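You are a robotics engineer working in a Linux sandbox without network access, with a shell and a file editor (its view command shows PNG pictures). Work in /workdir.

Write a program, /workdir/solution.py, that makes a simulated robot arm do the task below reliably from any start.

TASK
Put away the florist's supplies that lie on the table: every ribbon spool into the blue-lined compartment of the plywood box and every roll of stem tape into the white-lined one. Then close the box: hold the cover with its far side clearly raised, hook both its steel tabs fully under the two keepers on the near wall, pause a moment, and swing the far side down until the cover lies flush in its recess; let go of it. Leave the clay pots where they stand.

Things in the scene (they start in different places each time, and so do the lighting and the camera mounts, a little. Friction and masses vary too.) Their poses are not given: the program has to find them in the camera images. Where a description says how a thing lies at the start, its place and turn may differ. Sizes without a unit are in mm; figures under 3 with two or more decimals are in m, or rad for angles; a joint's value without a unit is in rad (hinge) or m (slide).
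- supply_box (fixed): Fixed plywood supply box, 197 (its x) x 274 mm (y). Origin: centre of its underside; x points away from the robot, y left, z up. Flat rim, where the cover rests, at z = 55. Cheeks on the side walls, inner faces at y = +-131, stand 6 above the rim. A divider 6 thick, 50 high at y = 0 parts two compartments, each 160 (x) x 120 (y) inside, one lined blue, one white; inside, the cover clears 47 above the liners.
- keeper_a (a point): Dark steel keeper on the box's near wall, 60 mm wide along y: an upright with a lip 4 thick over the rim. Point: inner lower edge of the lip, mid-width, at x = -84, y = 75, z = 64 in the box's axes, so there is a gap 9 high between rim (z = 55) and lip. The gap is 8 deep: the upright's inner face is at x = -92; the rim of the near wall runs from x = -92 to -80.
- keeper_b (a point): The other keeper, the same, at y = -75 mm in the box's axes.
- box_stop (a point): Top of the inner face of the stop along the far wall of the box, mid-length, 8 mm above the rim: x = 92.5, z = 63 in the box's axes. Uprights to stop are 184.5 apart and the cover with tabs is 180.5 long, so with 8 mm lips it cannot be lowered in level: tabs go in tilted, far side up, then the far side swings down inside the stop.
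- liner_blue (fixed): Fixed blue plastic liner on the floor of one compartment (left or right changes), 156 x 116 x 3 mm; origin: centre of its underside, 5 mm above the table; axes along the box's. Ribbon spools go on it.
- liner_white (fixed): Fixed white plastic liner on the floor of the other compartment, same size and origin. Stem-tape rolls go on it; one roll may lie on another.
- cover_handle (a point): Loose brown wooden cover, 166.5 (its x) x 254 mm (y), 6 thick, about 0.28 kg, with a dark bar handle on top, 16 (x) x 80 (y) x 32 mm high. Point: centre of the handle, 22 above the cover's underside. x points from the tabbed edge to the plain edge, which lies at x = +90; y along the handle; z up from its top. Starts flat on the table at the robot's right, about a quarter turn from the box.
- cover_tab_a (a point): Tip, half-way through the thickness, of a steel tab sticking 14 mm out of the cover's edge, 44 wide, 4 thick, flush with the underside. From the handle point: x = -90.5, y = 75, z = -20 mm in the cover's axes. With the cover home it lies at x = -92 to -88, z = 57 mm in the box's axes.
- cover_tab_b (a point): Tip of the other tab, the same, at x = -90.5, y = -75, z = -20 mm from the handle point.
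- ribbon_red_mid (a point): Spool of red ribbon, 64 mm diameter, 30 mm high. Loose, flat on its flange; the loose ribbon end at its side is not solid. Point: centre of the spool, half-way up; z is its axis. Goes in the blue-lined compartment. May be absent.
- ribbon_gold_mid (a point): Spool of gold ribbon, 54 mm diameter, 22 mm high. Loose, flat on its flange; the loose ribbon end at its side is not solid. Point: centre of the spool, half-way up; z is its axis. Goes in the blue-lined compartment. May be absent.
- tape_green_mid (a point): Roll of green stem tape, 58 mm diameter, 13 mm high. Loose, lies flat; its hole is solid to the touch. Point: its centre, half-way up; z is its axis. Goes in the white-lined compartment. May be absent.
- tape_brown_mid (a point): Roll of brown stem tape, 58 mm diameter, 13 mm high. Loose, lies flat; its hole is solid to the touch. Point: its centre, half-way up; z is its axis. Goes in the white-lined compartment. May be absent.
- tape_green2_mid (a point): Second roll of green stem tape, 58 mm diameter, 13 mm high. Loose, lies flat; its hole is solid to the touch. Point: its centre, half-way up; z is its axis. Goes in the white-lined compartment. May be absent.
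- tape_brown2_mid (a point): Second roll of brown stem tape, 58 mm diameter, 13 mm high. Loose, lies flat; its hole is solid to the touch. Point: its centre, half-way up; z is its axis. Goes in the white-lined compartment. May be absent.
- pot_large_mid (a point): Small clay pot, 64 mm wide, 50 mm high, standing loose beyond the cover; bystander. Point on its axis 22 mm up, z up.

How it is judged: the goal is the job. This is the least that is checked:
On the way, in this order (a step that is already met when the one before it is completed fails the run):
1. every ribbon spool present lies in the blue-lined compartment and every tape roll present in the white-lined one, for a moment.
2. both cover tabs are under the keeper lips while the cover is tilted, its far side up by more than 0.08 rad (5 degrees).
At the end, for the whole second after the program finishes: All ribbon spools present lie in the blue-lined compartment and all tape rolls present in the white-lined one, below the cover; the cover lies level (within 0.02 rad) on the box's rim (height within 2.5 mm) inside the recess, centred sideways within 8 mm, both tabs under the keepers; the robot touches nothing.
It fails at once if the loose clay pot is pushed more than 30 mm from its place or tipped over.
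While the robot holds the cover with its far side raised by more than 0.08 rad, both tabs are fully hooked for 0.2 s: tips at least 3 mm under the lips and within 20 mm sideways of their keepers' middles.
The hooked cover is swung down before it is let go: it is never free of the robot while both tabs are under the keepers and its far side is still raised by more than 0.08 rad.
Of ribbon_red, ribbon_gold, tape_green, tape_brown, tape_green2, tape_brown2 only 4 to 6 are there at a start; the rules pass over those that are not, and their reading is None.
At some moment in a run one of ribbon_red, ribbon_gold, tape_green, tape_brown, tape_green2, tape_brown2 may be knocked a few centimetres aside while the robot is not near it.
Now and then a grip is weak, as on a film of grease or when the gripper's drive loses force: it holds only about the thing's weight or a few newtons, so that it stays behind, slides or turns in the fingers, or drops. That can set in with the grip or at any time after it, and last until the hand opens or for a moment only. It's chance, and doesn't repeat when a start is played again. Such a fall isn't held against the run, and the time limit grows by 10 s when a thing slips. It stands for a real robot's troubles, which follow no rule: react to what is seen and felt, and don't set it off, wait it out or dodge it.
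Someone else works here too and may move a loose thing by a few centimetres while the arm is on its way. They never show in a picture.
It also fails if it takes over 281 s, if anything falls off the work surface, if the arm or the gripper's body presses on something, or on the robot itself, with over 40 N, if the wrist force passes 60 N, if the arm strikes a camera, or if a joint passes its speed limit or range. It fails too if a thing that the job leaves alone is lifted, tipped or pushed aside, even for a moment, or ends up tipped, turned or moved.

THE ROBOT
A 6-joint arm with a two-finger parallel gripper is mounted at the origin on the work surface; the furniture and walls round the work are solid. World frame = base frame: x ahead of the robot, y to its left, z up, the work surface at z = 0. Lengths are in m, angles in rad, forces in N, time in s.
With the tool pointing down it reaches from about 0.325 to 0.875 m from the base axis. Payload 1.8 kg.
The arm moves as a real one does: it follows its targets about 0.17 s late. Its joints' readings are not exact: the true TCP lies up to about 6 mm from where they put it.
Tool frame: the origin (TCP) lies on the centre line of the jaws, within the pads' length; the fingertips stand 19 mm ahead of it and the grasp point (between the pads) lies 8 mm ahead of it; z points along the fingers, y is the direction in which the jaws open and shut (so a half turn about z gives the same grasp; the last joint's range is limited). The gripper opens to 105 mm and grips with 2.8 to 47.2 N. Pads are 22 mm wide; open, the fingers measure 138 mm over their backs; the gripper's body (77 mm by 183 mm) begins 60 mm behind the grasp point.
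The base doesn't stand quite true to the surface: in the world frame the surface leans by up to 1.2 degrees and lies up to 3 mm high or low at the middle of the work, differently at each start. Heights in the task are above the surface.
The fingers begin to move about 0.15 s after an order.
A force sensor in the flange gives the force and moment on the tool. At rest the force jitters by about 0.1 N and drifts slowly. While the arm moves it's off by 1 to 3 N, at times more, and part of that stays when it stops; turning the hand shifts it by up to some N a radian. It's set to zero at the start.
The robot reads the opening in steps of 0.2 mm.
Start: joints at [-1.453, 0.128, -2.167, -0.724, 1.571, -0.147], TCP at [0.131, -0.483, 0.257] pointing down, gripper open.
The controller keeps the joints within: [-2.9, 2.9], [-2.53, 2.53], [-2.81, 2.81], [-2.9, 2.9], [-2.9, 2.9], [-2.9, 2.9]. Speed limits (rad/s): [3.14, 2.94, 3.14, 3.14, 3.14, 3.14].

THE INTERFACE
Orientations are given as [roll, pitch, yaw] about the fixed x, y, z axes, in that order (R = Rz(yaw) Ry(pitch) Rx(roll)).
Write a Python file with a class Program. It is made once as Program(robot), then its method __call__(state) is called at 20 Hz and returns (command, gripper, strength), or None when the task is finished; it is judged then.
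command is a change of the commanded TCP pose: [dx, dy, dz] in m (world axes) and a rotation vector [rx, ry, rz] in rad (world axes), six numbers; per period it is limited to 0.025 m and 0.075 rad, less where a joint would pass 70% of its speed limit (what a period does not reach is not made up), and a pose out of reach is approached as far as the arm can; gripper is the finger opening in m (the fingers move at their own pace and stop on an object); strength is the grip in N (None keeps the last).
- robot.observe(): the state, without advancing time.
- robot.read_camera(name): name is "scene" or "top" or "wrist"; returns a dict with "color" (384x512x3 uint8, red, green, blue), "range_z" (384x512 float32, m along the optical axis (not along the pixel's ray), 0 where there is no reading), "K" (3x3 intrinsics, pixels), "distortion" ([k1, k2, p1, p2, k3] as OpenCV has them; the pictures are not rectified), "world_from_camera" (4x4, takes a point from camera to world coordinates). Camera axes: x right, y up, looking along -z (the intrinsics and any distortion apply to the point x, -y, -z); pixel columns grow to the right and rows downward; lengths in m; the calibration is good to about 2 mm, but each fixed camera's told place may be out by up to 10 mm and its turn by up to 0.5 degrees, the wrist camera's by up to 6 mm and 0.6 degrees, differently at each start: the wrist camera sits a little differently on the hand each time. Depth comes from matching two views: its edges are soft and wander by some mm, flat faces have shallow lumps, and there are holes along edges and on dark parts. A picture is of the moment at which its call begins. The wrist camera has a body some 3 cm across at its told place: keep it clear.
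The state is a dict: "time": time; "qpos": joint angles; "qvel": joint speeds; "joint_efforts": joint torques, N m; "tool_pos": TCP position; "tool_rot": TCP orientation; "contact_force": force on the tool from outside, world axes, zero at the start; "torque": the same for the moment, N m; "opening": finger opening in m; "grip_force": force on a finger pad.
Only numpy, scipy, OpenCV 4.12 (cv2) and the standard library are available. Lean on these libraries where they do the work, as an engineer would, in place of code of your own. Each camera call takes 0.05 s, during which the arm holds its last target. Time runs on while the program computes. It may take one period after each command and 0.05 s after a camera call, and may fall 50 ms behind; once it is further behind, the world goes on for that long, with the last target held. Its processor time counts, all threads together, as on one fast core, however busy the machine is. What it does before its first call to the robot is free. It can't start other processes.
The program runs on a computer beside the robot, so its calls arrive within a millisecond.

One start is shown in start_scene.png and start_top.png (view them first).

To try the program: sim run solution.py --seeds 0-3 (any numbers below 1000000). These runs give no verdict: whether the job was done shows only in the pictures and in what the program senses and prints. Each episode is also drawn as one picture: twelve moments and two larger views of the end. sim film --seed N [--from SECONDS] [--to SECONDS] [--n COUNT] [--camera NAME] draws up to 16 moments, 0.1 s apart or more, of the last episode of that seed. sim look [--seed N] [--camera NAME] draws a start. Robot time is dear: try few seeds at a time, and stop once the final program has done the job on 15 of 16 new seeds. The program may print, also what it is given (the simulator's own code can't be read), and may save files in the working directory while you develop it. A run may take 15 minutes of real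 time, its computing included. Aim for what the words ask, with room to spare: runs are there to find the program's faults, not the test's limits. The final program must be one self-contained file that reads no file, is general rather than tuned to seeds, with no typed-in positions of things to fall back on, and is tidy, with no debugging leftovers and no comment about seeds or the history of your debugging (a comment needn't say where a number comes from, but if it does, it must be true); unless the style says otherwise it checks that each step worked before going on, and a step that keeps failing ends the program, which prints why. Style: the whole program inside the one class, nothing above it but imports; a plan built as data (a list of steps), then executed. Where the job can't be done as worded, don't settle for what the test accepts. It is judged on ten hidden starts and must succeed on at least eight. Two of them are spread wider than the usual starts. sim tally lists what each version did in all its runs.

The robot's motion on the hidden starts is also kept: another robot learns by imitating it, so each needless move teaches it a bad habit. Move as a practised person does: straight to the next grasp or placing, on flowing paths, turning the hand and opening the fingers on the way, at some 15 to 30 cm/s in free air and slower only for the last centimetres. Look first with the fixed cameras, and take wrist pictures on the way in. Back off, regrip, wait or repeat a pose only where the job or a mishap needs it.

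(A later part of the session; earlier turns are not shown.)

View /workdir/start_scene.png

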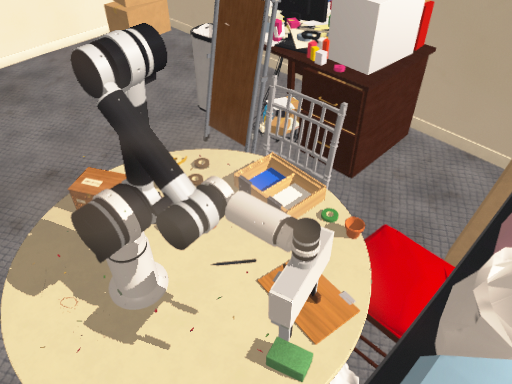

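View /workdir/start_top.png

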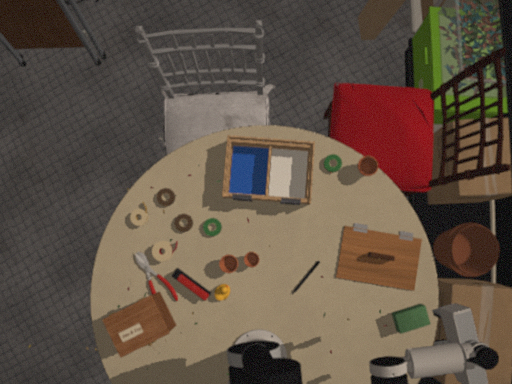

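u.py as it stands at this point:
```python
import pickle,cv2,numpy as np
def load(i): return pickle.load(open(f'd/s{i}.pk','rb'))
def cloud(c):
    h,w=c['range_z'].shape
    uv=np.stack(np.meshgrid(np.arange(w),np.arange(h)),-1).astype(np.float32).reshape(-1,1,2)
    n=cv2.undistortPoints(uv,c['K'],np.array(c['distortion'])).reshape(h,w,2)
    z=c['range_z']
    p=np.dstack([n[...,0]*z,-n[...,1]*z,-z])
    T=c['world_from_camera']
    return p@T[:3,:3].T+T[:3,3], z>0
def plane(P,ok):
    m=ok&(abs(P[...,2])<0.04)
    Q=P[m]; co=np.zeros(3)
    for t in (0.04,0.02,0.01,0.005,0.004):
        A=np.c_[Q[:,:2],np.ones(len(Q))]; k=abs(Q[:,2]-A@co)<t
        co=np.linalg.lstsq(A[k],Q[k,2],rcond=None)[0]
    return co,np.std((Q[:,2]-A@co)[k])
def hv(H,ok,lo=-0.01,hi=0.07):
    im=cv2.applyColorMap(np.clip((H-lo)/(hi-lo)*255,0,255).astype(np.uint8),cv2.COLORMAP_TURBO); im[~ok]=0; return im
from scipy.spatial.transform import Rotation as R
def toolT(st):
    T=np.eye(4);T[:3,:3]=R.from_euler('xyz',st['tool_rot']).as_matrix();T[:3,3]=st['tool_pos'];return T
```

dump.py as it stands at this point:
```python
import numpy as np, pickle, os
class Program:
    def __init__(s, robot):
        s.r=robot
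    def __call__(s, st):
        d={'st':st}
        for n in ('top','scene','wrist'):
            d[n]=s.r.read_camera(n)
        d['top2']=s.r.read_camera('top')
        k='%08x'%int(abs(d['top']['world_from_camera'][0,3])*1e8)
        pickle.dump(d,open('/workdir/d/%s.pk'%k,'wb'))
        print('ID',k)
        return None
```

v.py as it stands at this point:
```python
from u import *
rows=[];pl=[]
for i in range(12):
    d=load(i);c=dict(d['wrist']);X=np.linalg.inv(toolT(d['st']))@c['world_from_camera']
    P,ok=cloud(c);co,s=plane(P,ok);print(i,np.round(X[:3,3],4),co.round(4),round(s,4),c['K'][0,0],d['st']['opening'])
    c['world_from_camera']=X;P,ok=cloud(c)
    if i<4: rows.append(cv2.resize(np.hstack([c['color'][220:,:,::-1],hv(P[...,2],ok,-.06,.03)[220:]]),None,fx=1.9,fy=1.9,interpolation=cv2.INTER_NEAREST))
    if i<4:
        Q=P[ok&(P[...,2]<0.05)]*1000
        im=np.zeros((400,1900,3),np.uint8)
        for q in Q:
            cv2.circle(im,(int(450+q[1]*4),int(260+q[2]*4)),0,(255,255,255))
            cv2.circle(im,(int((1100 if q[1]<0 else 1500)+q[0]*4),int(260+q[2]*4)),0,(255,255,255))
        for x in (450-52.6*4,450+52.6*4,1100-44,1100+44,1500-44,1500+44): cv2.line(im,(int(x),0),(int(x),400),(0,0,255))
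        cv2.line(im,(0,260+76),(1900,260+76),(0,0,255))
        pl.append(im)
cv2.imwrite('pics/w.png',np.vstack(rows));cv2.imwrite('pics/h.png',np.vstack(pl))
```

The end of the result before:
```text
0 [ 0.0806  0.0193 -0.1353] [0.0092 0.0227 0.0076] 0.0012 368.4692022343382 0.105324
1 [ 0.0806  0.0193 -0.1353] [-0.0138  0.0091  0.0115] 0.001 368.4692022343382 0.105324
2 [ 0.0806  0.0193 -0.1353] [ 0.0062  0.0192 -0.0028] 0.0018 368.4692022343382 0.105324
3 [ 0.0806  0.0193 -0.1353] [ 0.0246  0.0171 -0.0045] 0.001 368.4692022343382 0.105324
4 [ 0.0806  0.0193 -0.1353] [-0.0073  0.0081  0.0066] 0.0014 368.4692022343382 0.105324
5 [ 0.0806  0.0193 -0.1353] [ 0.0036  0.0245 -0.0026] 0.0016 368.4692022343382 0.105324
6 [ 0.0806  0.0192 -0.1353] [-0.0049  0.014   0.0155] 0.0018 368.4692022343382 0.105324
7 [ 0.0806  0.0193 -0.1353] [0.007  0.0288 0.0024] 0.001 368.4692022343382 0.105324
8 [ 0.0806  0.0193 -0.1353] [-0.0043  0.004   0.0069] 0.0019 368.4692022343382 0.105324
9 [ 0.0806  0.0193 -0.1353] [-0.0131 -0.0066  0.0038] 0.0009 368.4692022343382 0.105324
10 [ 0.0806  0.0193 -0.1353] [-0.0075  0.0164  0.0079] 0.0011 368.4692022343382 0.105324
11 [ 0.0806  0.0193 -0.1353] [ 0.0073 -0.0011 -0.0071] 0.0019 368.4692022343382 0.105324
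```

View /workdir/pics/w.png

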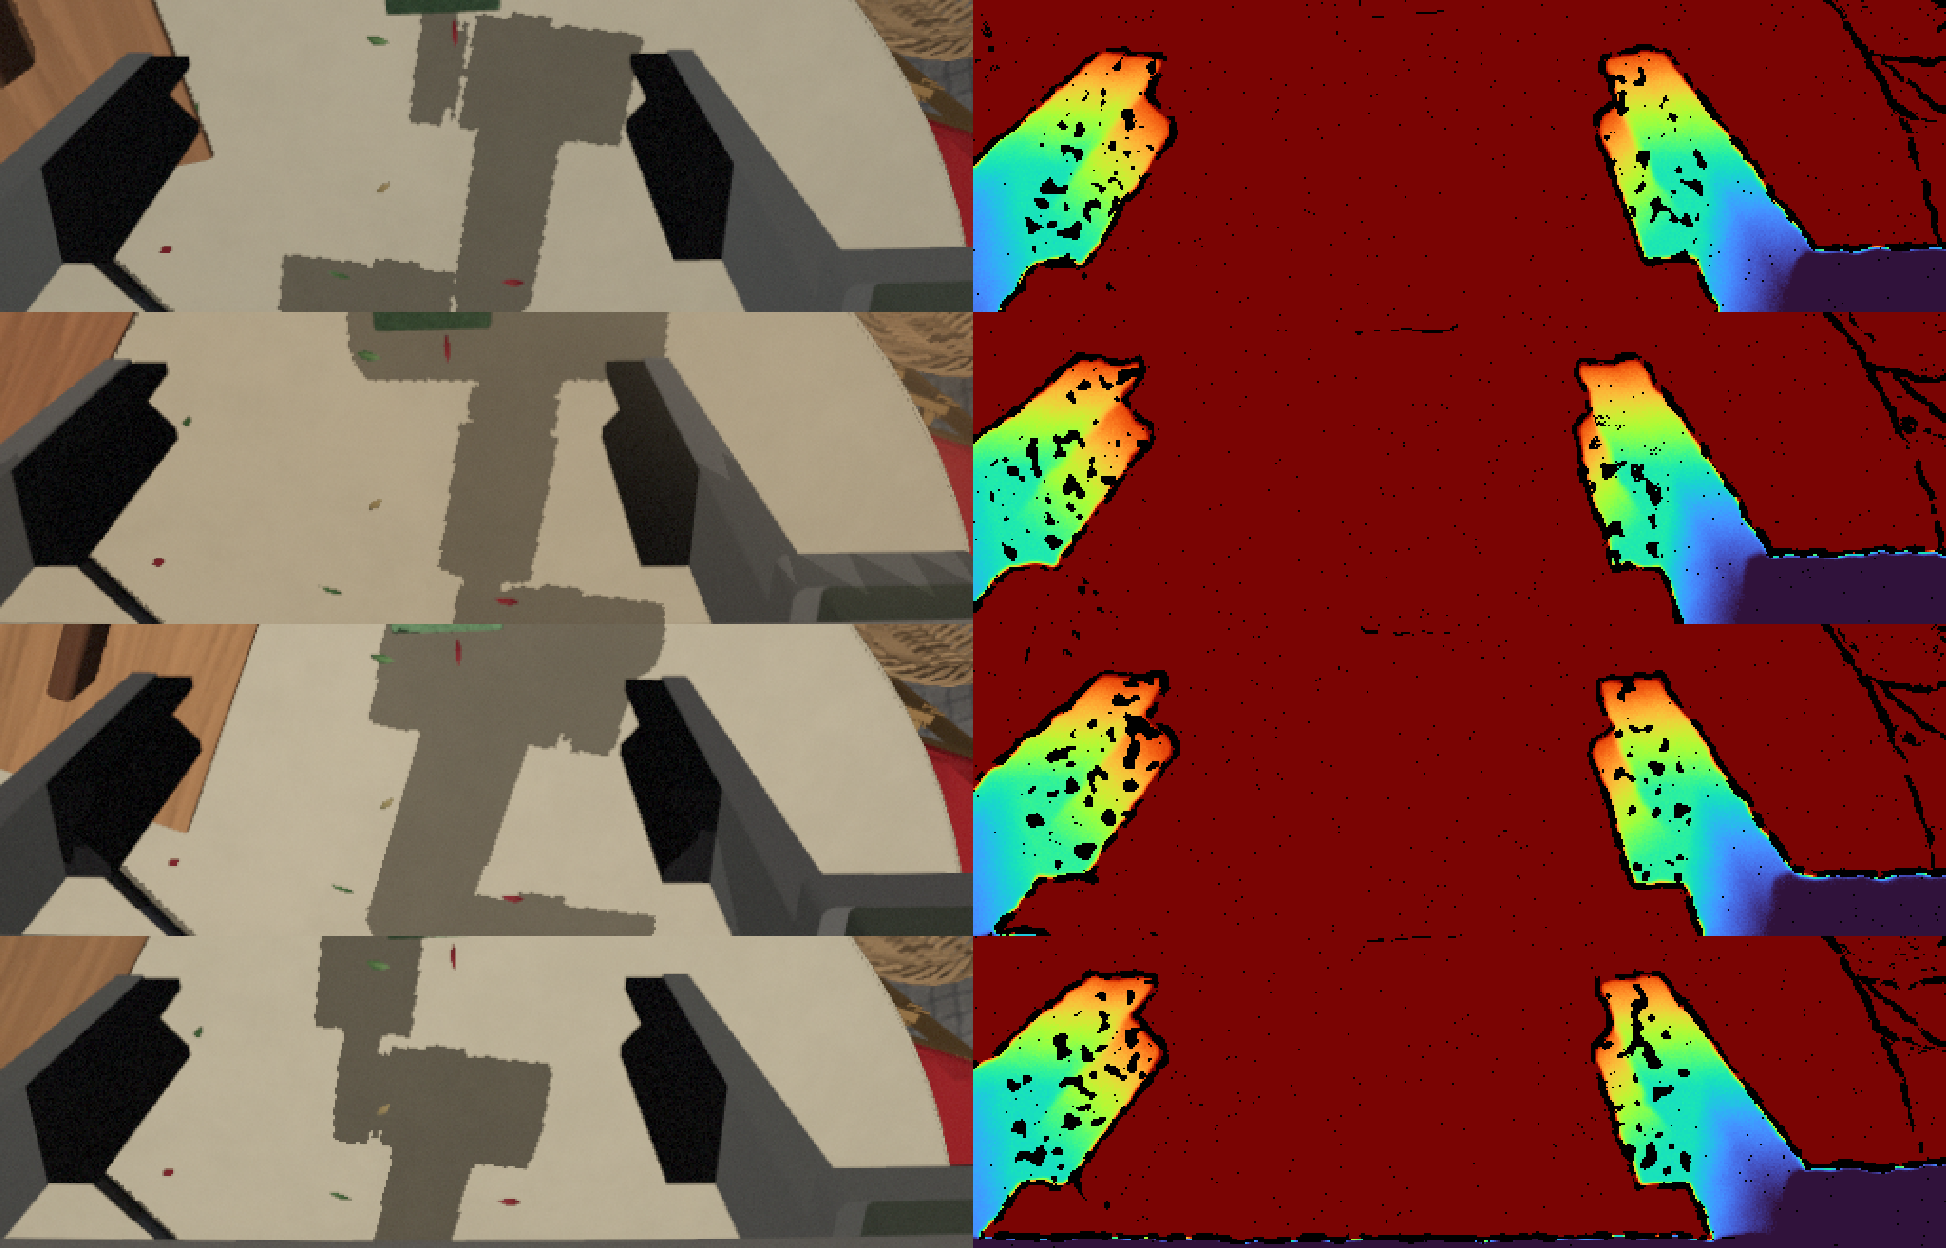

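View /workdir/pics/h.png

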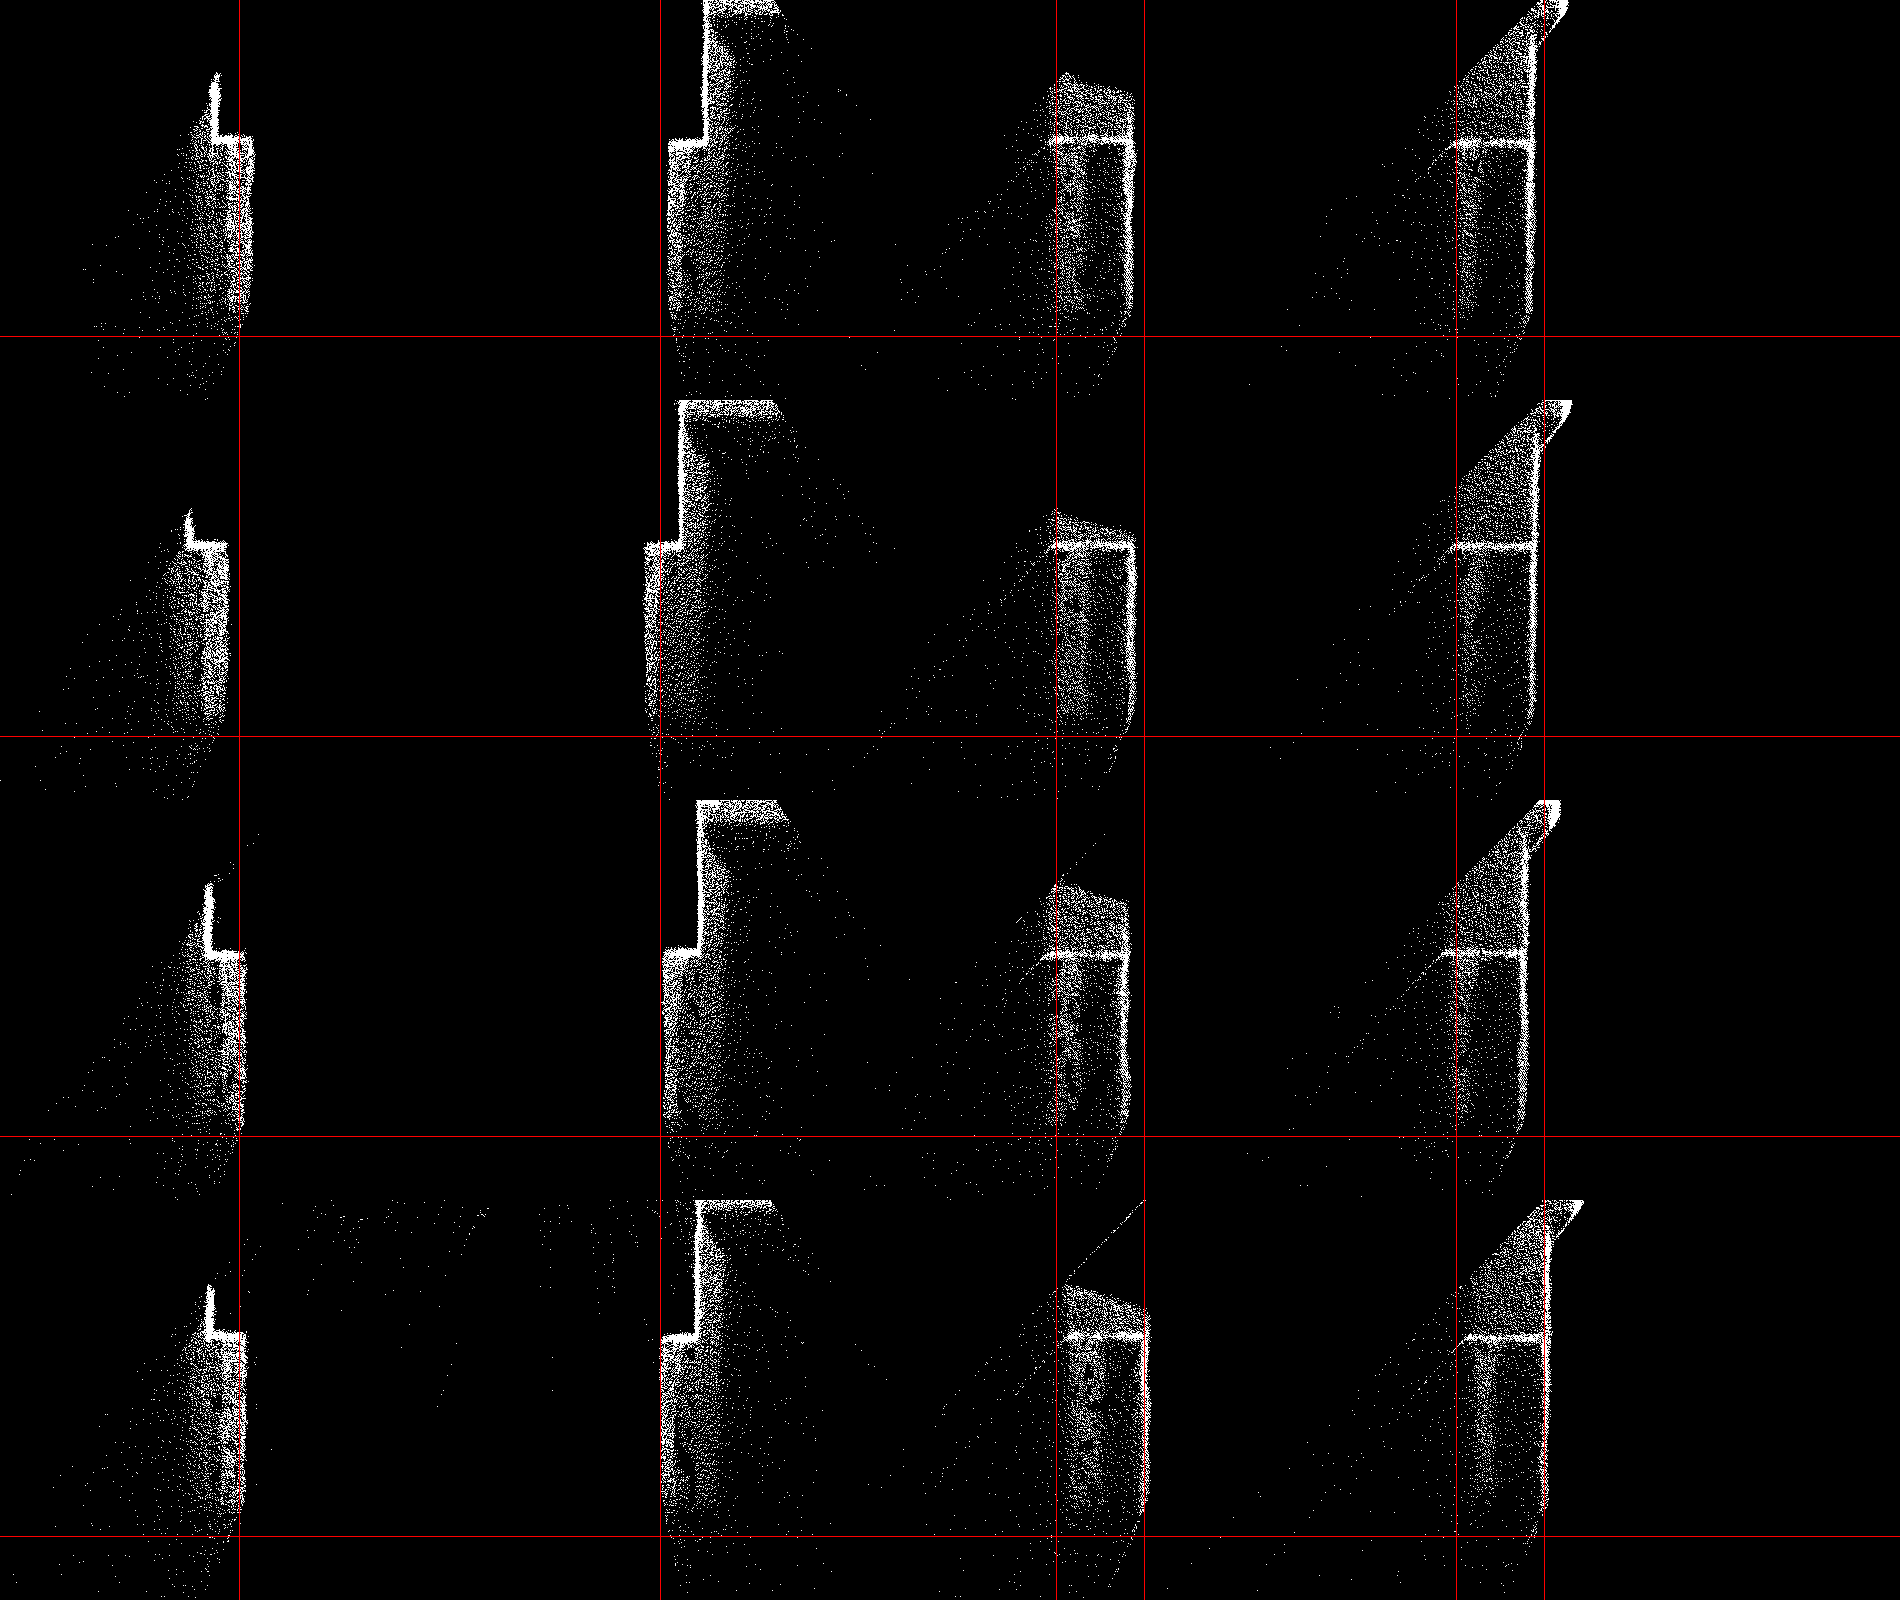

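```bash
cd /workdir; cat > ex.py <<'E'
import numpy as np, pickle, os
from scipy.spatial.transform import Rotation as R
class Program:
    def __init__(s, robot):
        s.r=robot; s.g=s.run(); s.log=[]; s.pics=[]; s.op=0.105
    def __call__(s, st):
        s.st=st
        return next(s.g,None)
    def snap(s,tag,cam='wrist'):
        st=s.r.observe(); s.pics.append((tag,st,s.r.read_camera(cam)))
    def tick(s):
        s.h=s.h[1:]+[s.ref.copy()]; n=np.mean(s.h,0); d=n-s.c; s.c=n
        s.log.append((s.st,s.c.copy(),s.op))
        yield np.r_[d[:3],0,0,d[3]],s.op,20
    def go(s,g,tag,mid=False,v=0.27):
        g=np.array(g,float);n=int(np.ceil(max(np.linalg.norm((g-s.ref)[:3])/v,abs(g[3]-s.ref[3])/1.2)/.05));a=s.ref.copy()
        for i in range(n):
            s.ref=a+(g-a)*(i+1)/n
            yield from s.tick()
        if mid: s.snap(tag+'_mov')
        for i in range(16): yield from s.tick()
        s.snap(tag)
    def run(s):
        st=s.st; s.ref=np.r_[st['tool_pos'],st['tool_rot'][2]]; s.c=s.ref.copy(); s.h=[s.ref.copy()]*6
        s.snap('top','top'); s.snap('start'); s.snap('start2')
        yield from s.go([.42,-.38,.2,-1.57],'coverhi',True)
        yield from s.go([.42,-.38,.11,-1.57],'coverlo')
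        yield from s.go([.62,-.03,.2,-1.57],'box-90',True)
        yield from s.go([.62,-.03,.2,0],'box0')
        s.op=0.06
        yield from s.go([.62,-.03,.12,0],'box0lo')
        s.op=0.105
        yield from s.go([.62,-.03,.2,1.57],'box90')
        s.snap('top2','top')
        yield from s.go([.53,.27,.2,0],'itemhi',True)
        s.snap('top3','top')
        yield from s.go([.53,.27,.11,0],'itemlo')
        k='%08x'%int(abs(s.pics[0][2]['world_from_camera'][0,3])*1e8)
        pickle.dump((s.log,s.pics),open('/workdir/d/%s.pk'%k,'wb'));print('ID',k)
E
sim run ex.py --seeds 0-2 | tee o.txt; awk '/^seed/{s=$2; sub(":","",s)} /ID/{print "mv d/"$2".pk d/e"s".pk"}' o.txt | sh
cat > v.py <<'E'
from u import *
np.set_printoptions(precision=4,suppress=True,linewidth=180)
log,pics=pickle.load(open('d/e0.pk','rb'))
for st,c,op in log[:50]+log[165:215]: print(round(st['time'],2),c,st['tool_pos']-c[:3],st['tool_rot'][:2],st['contact_force'].round(2),op,st['opening'])
ims=[]
for tag,st,c in pics:
    if 'top' not in tag: print(tag,st['time'],(np.linalg.inv(toolT(st))@c['world_from_camera'])[:3,3],st['qpos'])
    if tag not in('top','start','start2'): ims.append(c['color'][...,::-1])
ims+=[ims[0]*0]*3
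cv2.imwrite('pics/w.png',np.vstack([np.hstack(ims[i:i+4]) for i in range(0,16,4)]))
E
python3 v.py
```

View /workdir/pics/w.png

```text
seed 0: ran (16.3 s)
  peaks (forces smoothed over 0.04 s; joint_speed as a share of its limit): {'wrist_N': 1.21, 'joint_speed': 0.5}
  printed:
    ID 0231521a
seed 1: ran (16.3 s)
  peaks (forces smoothed over 0.04 s; joint_speed as a share of its limit): {'wrist_N': 1.21, 'joint_speed': 0.5}
  printed:
    ID 024b588a
seed 2: ran (16.3 s)
  peaks (forces smoothed over 0.04 s; joint_speed as a share of its limit): {'wrist_N': 1.2, 'joint_speed': 0.5}; upsets: ['ribbon_red was moved 19 mm at 14.1 s']
  printed:
    ID 02119254
seed 0 drawn, picture: /workdir/pics/film_17_0.png
seed 1 drawn, picture: /workdir/pics/film_17_1.png
seed 2 drawn, picture: /workdir/pics/film_17_2.png
3 run
0.0 [ 0.1328 -0.4813  0.2562 -1.3078] [-0.002  -0.0007  0.0004] [-3.1413  0.0021] [0. 0. 0.] 0.105 0.105324
0.2 [ 0.1368 -0.4799  0.2554 -1.3115] [-0.006  -0.0021  0.0012] [-3.1413  0.0022] [-0.33 -0.09 -0.37] 0.105 0.105324
0.25 [ 0.1429 -0.4778  0.2542 -1.317 ] [-0.0121 -0.0042  0.0023] [-3.1413  0.0022] [-0.16 -0.28  0.03] 0.105 0.105324
0.3 [ 0.1509 -0.475   0.2527 -1.3243] [-0.02   -0.007   0.0039] [-3.1413  0.0021] [-1.05 -0.32  0.07] 0.105 0.105324
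0.35 [ 0.1609 -0.4714  0.2507 -1.3335] [-0.0285 -0.0102  0.0059] [-3.1413  0.0022] [-0.81  0.6   0.43] 0.105 0.10512300000000001
0.4 [ 0.173  -0.4672  0.2483 -1.3445] [-0.0368 -0.0137  0.0085] [-3.1415  0.0008] [-1.36  0.04 -0.11] 0.105 0.10512300000000001
0.45 [ 0.185  -0.4629  0.246  -1.3555] [-0.0428 -0.0172  0.0119] [ 3.1411 -0.0045] [-0.53 -0.12  0.48] 0.105 0.104922
0.5 [ 0.1971 -0.4587  0.2436 -1.3665] [-0.0469 -0.0203  0.015 ] [ 3.1408 -0.0096] [-0.64 -0.57  0.7 ] 0.105 0.104922
0.55 [ 0.2091 -0.4544  0.2413 -1.3775] [-0.0493 -0.022   0.0167] [ 3.1409 -0.0122] [-0.63 -0.2  -0.7 ] 0.105 0.104922
0.6 [ 0.2212 -0.4502  0.2389 -1.3885] [-0.0506 -0.0226  0.0171] [ 3.1414 -0.0123] [-0.83 -0.49  0.06] 0.105 0.104922
0.65 [ 0.2332 -0.4459  0.2366 -1.3995] [-0.0513 -0.0229  0.017 ] [-3.1414 -0.0117] [-0.33  0.89  0.16] 0.105 0.104922
0.7 [ 0.2453 -0.4417  0.2342 -1.4105] [-0.0515 -0.023   0.0169] [-3.141  -0.0112] [-0.78 -0.24 -0.05] 0.105 0.104922
0.75 [ 0.2573 -0.4374  0.2318 -1.4215] [-0.0515 -0.0231  0.0169] [-3.1406 -0.011 ] [-0.91 -0.76  0.75] 0.105 0.104922
0.8 [ 0.2694 -0.4331  0.2295 -1.4325] [-0.0515 -0.0232  0.0168] [-3.1403 -0.0108] [-0.21 -0.03 -0.18] 0.105 0.104922
0.85 [ 0.2814 -0.4289  0.2271 -1.4435] [-0.0515 -0.0229  0.0164] [-3.14   -0.0098] [ 0.75 -1.23  0.27] 0.105 0.104922
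0.9 [ 0.2935 -0.4246  0.2248 -1.4545] [-0.0517 -0.0222  0.0156] [-3.14   -0.0079] [ 0.12 -0.76 -0.09] 0.105 0.104922
0.95 [ 0.3055 -0.4204  0.2224 -1.4655] [-0.0521 -0.0211  0.0144] [-3.1404 -0.005 ] [ 0.17 -1.26 -0.36] 0.105 0.104922
1.0 [ 0.3176 -0.4161  0.22   -1.4765] [-0.0527 -0.0196  0.0128] [-3.1413 -0.0011] [ 0.7   0.33 -1.24] 0.105 0.104922
1.05 [ 0.3296 -0.4119  0.2177 -1.4875] [-0.0531 -0.0189  0.0119] [3.1412 0.0011] [ 0.56 -0.1  -0.28] 0.105 0.104922
1.1 [ 0.3417 -0.4076  0.2153 -1.4985] [-0.0531 -0.0189  0.0118] [3.1412 0.0012] [ 0.87 -0.23 -0.43] 0.105 0.104922
1.15 [ 0.3537 -0.4034  0.213  -1.5095] [-0.0531 -0.0191  0.012 ] [3.1413 0.0008] [ 1.43 -0.3  -0.13] 0.105 0.104922
1.2 [ 0.3658 -0.3991  0.2106 -1.5205] [-0.0531 -0.0192  0.0121] [3.1413 0.0007] [ 1.85  0.53 -0.53] 0.105 0.104922
1.25 [ 0.3778 -0.3949  0.2083 -1.5315] [-0.0531 -0.0193  0.0121] [3.1413 0.0007] [ 0.74 -0.38  0.01] 0.105 0.104922
1.3 [ 0.3899 -0.3906  0.2059 -1.5425] [-0.0531 -0.0193  0.0121] [3.1412 0.0007] [ 0.2  -0.6  -0.24] 0.105 0.104922
1.35 [ 0.3999 -0.3871  0.2039 -1.5517] [-0.0511 -0.0187  0.0117] [3.1412 0.0008] [ 0.93 -0.   -1.12] 0.105 0.104922
1.45 [ 0.408  -0.3843  0.2024 -1.559 ] [-0.0363 -0.0134  0.0085] [3.1408 0.0013] [ 2.19 -1.04 -0.08] 0.105 0.104922
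1.5 [ 0.414  -0.3821  0.2012 -1.5645] [-0.0339 -0.0121  0.0074] [3.1399 0.0025] [ 1.7   0.39 -0.41] 0.105 0.104922
1.55 [ 0.418  -0.3807  0.2004 -1.5682] [-0.0299 -0.0107  0.0065] [3.1398 0.0026] [ 1.47 -0.09 -0.16] 0.105 0.104922
1.6 [ 0.42 -0.38  0.2  -1.57] [-0.0242 -0.0088  0.0057] [3.1401 0.002 ] [ 1.79  0.44 -0.18] 0.105 0.104922
1.65 [ 0.42 -0.38  0.2  -1.57] [-0.0171 -0.0063  0.0045] [3.1403 0.0017] [2.38 0.35 0.43] 0.105 0.104922
1.7 [ 0.42 -0.38  0.2  -1.57] [-0.0114 -0.0042  0.0032] [3.1401 0.0019] [ 2.06 -0.54 -0.3 ] 0.105 0.104922
1.75 [ 0.42 -0.38  0.2  -1.57] [-0.0071 -0.0026  0.0022] [3.1401 0.0019] [ 2.68  0.1  -0.73] 0.105 0.104922
1.8 [ 0.42 -0.38  0.2  -1.57] [-0.0043 -0.0016  0.0015] [3.1402 0.0017] [ 2.02 -0.34 -0.31] 0.105 0.104922
1.85 [ 0.42 -0.38  0.2  -1.57] [-0.0027 -0.0011  0.0011] [3.1404 0.0014] [ 2.35 -0.15 -0.41] 0.105 0.104922
1.9 [ 0.42 -0.38  0.2  -1.57] [-0.0018 -0.0009  0.0011] [3.1408 0.001 ] [ 2.11 -0.28 -0.24] 0.105 0.104922
1.95 [ 0.42 -0.38  0.2  -1.57] [-0.0012 -0.0009  0.0013] [3.1413 0.0004] [ 2.3  -0.35 -0.12] 0.105 0.104922
2.0 [ 0.42 -0.38  0.2  -1.57] [-0.0009 -0.0009  0.0015] [-3.1414 -0.0002] [ 1.85 -0.68  0.04] 0.105 0.104922
2.05 [ 0.42 -0.38  0.2  -1.57] [-0.0006 -0.0009  0.0016] [-3.1412 -0.0005] [ 1.86 -0.63 -0.49] 0.105 0.104922
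2.1 [ 0.42 -0.38  0.2  -1.57] [-0.0005 -0.0009  0.0016] [-3.1412 -0.0005] [ 1.76 -0.51 -0.28] 0.105 0.104922
2.15 [ 0.42 -0.38  0.2  -1.57] [-0.0004 -0.0008  0.0014] [-3.1412 -0.0004] [ 1.69 -0.23 -0.7 ] 0.105 0.104922
2.2 [ 0.42   -0.38    0.1979 -1.57  ] [-0.0003 -0.0008  0.0034] [-3.1413 -0.0003] [ 1.45 -0.37 -0.43] 0.105 0.104922
2.3 [ 0.42   -0.38    0.1936 -1.57  ] [-0.0002 -0.0006  0.0075] [-3.1416 -0.0001] [ 1.42 -0.18 -0.38] 0.105 0.104922
2.35 [ 0.42   -0.38    0.1871 -1.57  ] [ 0.     -0.0007  0.0139] [-3.1411 -0.0006] [ 1.62 -0.51 -0.12] 0.105 0.104922
2.4 [ 0.42   -0.38    0.1786 -1.57  ] [ 0.0005 -0.0012  0.0223] [-3.1394 -0.0025] [ 1.47 -0.01 -0.28] 0.105 0.104922
2.45 [ 0.42   -0.38    0.1679 -1.57  ] [ 0.0015 -0.0023  0.0322] [-3.1366 -0.0059] [1.39 0.23 0.12] 0.105 0.104922
2.5 [ 0.42  -0.38   0.155 -1.57 ] [ 0.0029 -0.0039  0.0431] [-3.1328 -0.0103] [ 1.79 -0.94  1.14] 0.105 0.104922
2.55 [ 0.42   -0.38    0.1421 -1.57  ] [ 0.0038 -0.0049  0.0511] [-3.1304 -0.0131] [ 1.91 -0.76  0.95] 0.105 0.104922
2.6 [ 0.42   -0.38    0.1314 -1.57  ] [ 0.004  -0.0051  0.054 ] [-3.1298 -0.0138] [ 1.59 -1.02  0.8 ] 0.105 0.104922
2.65 [ 0.42   -0.38    0.1229 -1.57  ] [ 0.0041 -0.0052  0.0524] [-3.13   -0.0136] [ 2.33 -0.57  0.62] 0.105 0.104922
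2.7 [ 0.42   -0.38    0.1164 -1.57  ] [ 0.004  -0.0051  0.0471] [-3.1311 -0.0123] [ 1.88  0.15 -0.5 ] 0.105 0.104922
8.7 [ 0.62 -0.03  0.12  0.  ] [ 0.0023 -0.0004  0.0109] [-3.141   0.0037] [-8.43 -4.64 -0.43] 0.06 0.060099
8.75 [ 0.62 -0.03  0.12  0.  ] [ 0.0018 -0.0003  0.0053] [-3.1407  0.0049] [-7.85 -3.93 -0.79] 0.06 0.060099
8.8 [ 0.62 -0.03  0.12  0.  ] [ 0.0014 -0.0002  0.0023] [-3.1407  0.0049] [-8.17 -4.12 -0.68] 0.06 0.060099
8.85 [ 0.62 -0.03  0.12  0.  ] [ 0.0012 -0.0002  0.0013] [-3.141   0.0034] [-8.54 -3.95 -0.53] 0.06 0.060099
8.9 [ 0.62 -0.03  0.12  0.  ] [ 0.0013 -0.0002  0.0016] [-3.1414  0.001 ] [-8.61 -4.15  0.14] 0.06 0.060099
8.95 [ 0.62 -0.03  0.12  0.  ] [ 0.0013 -0.0002  0.0016] [ 3.1416 -0.0002] [-8.89 -4.03  0.3 ] 0.06 0.060099
9.0 [ 0.62 -0.03  0.12  0.  ] [ 0.0011 -0.0001  0.0015] [ 3.1415 -0.0005] [-8.6  -4.25  0.18] 0.06 0.060099
9.05 [ 0.62 -0.03  0.12  0.  ] [ 0.0008 -0.0001  0.0014] [ 3.1415 -0.0004] [-8.7  -4.52 -0.06] 0.06 0.060099
9.1 [ 0.62 -0.03  0.12  0.  ] [ 0.0007 -0.0001  0.0013] [ 3.1416 -0.0004] [-8.7  -4.    0.08] 0.06 0.060099
9.15 [ 0.62 -0.03  0.12  0.  ] [ 0.0005 -0.0001  0.0012] [ 3.1415 -0.0003] [-8.51 -4.35  0.08] 0.06 0.060099
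9.2 [ 0.62   -0.03    0.1205  0.0097] [ 0.0004 -0.      0.0006] [ 3.1416 -0.0003] [-8.54 -4.32 -0.01] 0.105 0.060099
9.3 [ 0.62   -0.03    0.1215  0.0291] [ 0.0003 -0.     -0.0005] [ 3.1416 -0.0001] [-8.45 -4.37  0.2 ] 0.105 0.060099
9.35 [ 0.62   -0.03    0.123   0.0581] [ 0.0002 -0.     -0.002 ] [-3.1416  0.    ] [-8.19 -4.31  0.04] 0.105 0.060099
9.4 [ 0.62   -0.03    0.1249  0.0969] [ 0.0002 -0.     -0.004 ] [-3.1416  0.    ] [-8.44 -4.39  0.2 ] 0.105 0.060099
9.45 [ 0.62   -0.03    0.1274  0.1454] [ 0.0002  0.     -0.0065] [-3.1416  0.0001] [-8.5  -4.31  0.14] 0.105 0.064119
9.5 [ 0.62   -0.03    0.1304  0.2035] [ 0.0002 -0.     -0.0094] [-3.1416 -0.    ] [-8.73 -4.47 -0.28] 0.105 0.071757
9.55 [ 0.62   -0.03    0.1333  0.2617] [ 0.0004 -0.     -0.0118] [ 3.1414 -0.0009] [-8.49 -4.65 -0.48] 0.105 0.080601
9.6 [ 0.62   -0.03    0.1363  0.3198] [ 0.0002 -0.     -0.0135] [ 3.1414 -0.0008] [-7.93 -5.5   0.59] 0.105 0.090048
9.65 [ 0.62   -0.03    0.1393  0.378 ] [-0.0003  0.0001 -0.0148] [-3.1414  0.0007] [-8.4  -6.18 -0.02] 0.105 0.09889200000000001
9.7 [ 0.62   -0.03    0.1422  0.4361] [-0.0007  0.0001 -0.0155] [-3.141   0.0015] [-8.73 -5.57 -0.41] 0.105 0.102912
9.75 [ 0.62   -0.03    0.1452  0.4943] [-0.0012  0.0002 -0.0158] [-3.1406  0.0021] [-9.27 -6.65 -0.24] 0.105 0.10431900000000001
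9.8 [ 0.62   -0.03    0.1481  0.5524] [-0.0017  0.0003 -0.0162] [-3.1401  0.0028] [-9.01 -6.14 -0.06] 0.105 0.10472100000000001
9.85 [ 0.62   -0.03    0.1511  0.6106] [-0.0023  0.0004 -0.0166] [-3.1394  0.0036] [-9.07 -6.84  0.42] 0.105 0.104922
9.9 [ 0.62   -0.03    0.1541  0.6687] [-0.0029  0.0005 -0.0171] [-3.1385  0.0045] [-9.86 -6.8  -0.53] 0.105 0.104922
9.95 [ 0.62   -0.03    0.157   0.7269] [-0.0036  0.0006 -0.0178] [-3.1373  0.0056] [-9.39 -7.47 -0.45] 0.105 0.104922
10.0 [ 0.62  -0.03   0.16   0.785] [-0.0039  0.0007 -0.0181] [-3.1364  0.006 ] [-9.31 -7.56 -0.83] 0.105 0.104922
10.05 [ 0.62   -0.03    0.163   0.8431] [-0.0038  0.0007 -0.0181] [-3.1362  0.0055] [-9.23 -7.83 -0.53] 0.105 0.104922
10.1 [ 0.62   -0.03    0.1659  0.9013] [-0.0036  0.0007 -0.018 ] [-3.1361  0.005 ] [-8.54 -9.19  0.05] 0.105 0.104922
10.15 [ 0.62   -0.03    0.1689  0.9594] [-0.0036  0.0006 -0.018 ] [-3.1358  0.0047] [-8.82 -8.75 -0.81] 0.105 0.104922
10.2 [ 0.62   -0.03    0.1719  1.0176] [-0.0036  0.0006 -0.018 ] [-3.1356  0.0043] [-9.25 -9.58 -0.74] 0.105 0.104922
10.25 [ 0.62   -0.03    0.1748  1.0757] [-0.0035  0.0006 -0.0181] [-3.1354  0.004 ] [ -9.84 -10.13   0.07] 0.105 0.104922
10.3 [ 0.62   -0.03    0.1778  1.1339] [-0.0035  0.0006 -0.0181] [-3.1351  0.0036] [ -8.34 -11.25   0.33] 0.105 0.104922
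10.35 [ 0.62   -0.03    0.1807  1.192 ] [-0.0034  0.0006 -0.0181] [-3.135   0.0032] [ -8.31 -12.07  -0.72] 0.105 0.104922
10.4 [ 0.62   -0.03    0.1837  1.2502] [-0.0034  0.0006 -0.0181] [-3.1347  0.0028] [ -8.41 -11.12   0.04] 0.105 0.104922
10.45 [ 0.62   -0.03    0.1867  1.3083] [-0.0034  0.0006 -0.0182] [-3.1346  0.0025] [ -8.04 -11.26  -0.73] 0.105 0.104922
10.5 [ 0.62   -0.03    0.1896  1.3665] [-0.0034  0.0006 -0.0182] [-3.1344  0.002 ] [ -7.36 -12.59   0.6 ] 0.105 0.104922
10.55 [ 0.62   -0.03    0.1926  1.4246] [-0.0033  0.0006 -0.0182] [-3.1344  0.0016] [ -6.74 -12.71   0.27] 0.105 0.104922
10.6 [ 0.62   -0.03    0.1951  1.4731] [-0.0033  0.0006 -0.0177] [-3.1343  0.0012] [ -6.26 -13.38   0.18] 0.105 0.104922
10.65 [ 0.62   -0.03    0.197   1.5119] [-0.0033  0.0006 -0.0168] [-3.1341  0.0008] [ -6.09 -13.79   0.46] 0.105 0.104922
10.7 [ 0.62   -0.03    0.1985  1.5409] [-0.0032  0.0006 -0.0153] [-3.1342  0.0003] [ -5.36 -13.95   0.74] 0.105 0.104922
10.75 [ 0.62   -0.03    0.1995  1.5603] [-0.0031  0.0006 -0.0135] [-3.1346 -0.0001] [ -6.4  -14.48   0.43] 0.105 0.104922
10.8 [ 0.62 -0.03  0.2   1.57] [-0.003   0.0005 -0.0114] [-3.135  -0.0003] [ -6.28 -14.82  -0.03] 0.105 0.104922
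10.85 [ 0.62 -0.03  0.2   1.57] [-0.003   0.0005 -0.0093] [-3.1355 -0.0005] [ -5.77 -14.54  -0.51] 0.105 0.104922
10.9 [ 0.62 -0.03  0.2   1.57] [-0.0029  0.0005 -0.0076] [-3.1358 -0.0007] [ -4.66 -14.44  -0.07] 0.105 0.104922
10.95 [ 0.62 -0.03  0.2   1.57] [-0.0029  0.0005 -0.0065] [-3.136  -0.0008] [ -4.65 -14.58  -0.27] 0.105 0.104922
11.0 [ 0.62 -0.03  0.2   1.57] [-0.0029  0.0005 -0.0058] [-3.1356 -0.0009] [ -4.6  -14.38  -0.83] 0.105 0.104922
11.05 [ 0.62 -0.03  0.2   1.57] [-0.0027  0.0005 -0.0051] [-3.1351 -0.001 ] [ -4.57 -14.34  -0.4 ] 0.105 0.104922
11.1 [ 0.62 -0.03  0.2   1.57] [-0.0022  0.0004 -0.0041] [-3.1358 -0.001 ] [ -4.98 -15.13  -0.45] 0.105 0.104922
11.15 [ 0.62 -0.03  0.2   1.57] [-0.0016  0.0003 -0.0031] [-3.1371 -0.0008] [ -5.22 -14.46  -0.68] 0.105 0.104922
11.2 [ 0.62 -0.03  0.2   1.57] [-0.0012  0.0002 -0.0021] [-3.1383 -0.0006] [ -5.11 -14.24  -0.46] 0.105 0.104922
start 0.05 [ 0.0806  0.0193 -0.1353] [-1.4527  0.1288 -2.1679 -0.7237  1.5708 -0.1467]
start2 0.1 [ 0.0806  0.0193 -0.1353] [-1.4527  0.1288 -2.1679 -0.7237  1.5708 -0.1467]
coverhi_mov 1.35 [ 0.0806  0.0193 -0.1353] [-0.9977  0.2937 -2.1247 -0.8467  1.5708  0.5137]
coverhi 2.2 [ 0.0806  0.0193 -0.1353] [-0.8661  0.3865 -2.0435 -0.8596  1.5708  0.7045]
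coverlo 3.4 [ 0.0806  0.0192 -0.1353] [-0.8654  0.6072 -2.104  -1.142   1.5708  0.7046]
box-90_mov 5.0 [ 0.0806  0.0193 -0.1353] [-0.285   0.4678 -1.9914 -0.8857  1.5708  1.2849]
box-90 5.85 [ 0.0806  0.0193 -0.1353] [-0.1679  0.4888 -1.8646 -0.7828  1.5708  1.4029]
box0 8.05 [ 0.0806  0.0193 -0.1353] [-0.1663  0.4888 -1.8642 -0.7825  1.5708 -0.1666]
box0lo 9.2 [ 0.0806  0.0193 -0.1353] [-0.1663  0.6561 -1.917  -1.0027  1.5708 -0.1671]
box90 11.4 [ 0.0806  0.0192 -0.1353] [-0.1663  0.49   -1.8656 -0.784   1.5708 -1.7371]
itemhi_mov 12.85 [ 0.0806  0.0192 -0.1353] [ 0.2281  0.4221 -1.9717 -0.8239  1.5708 -0.0985]
itemhi 13.7 [ 0.0806  0.0193 -0.1353] [ 0.346   0.4386 -1.9526 -0.8214  1.5708  0.3465]
itemlo 14.95 [ 0.0806  0.0193 -0.1353] [ 0.3471  0.6429 -2.0105 -1.0833  1.5708  0.347 ]
```

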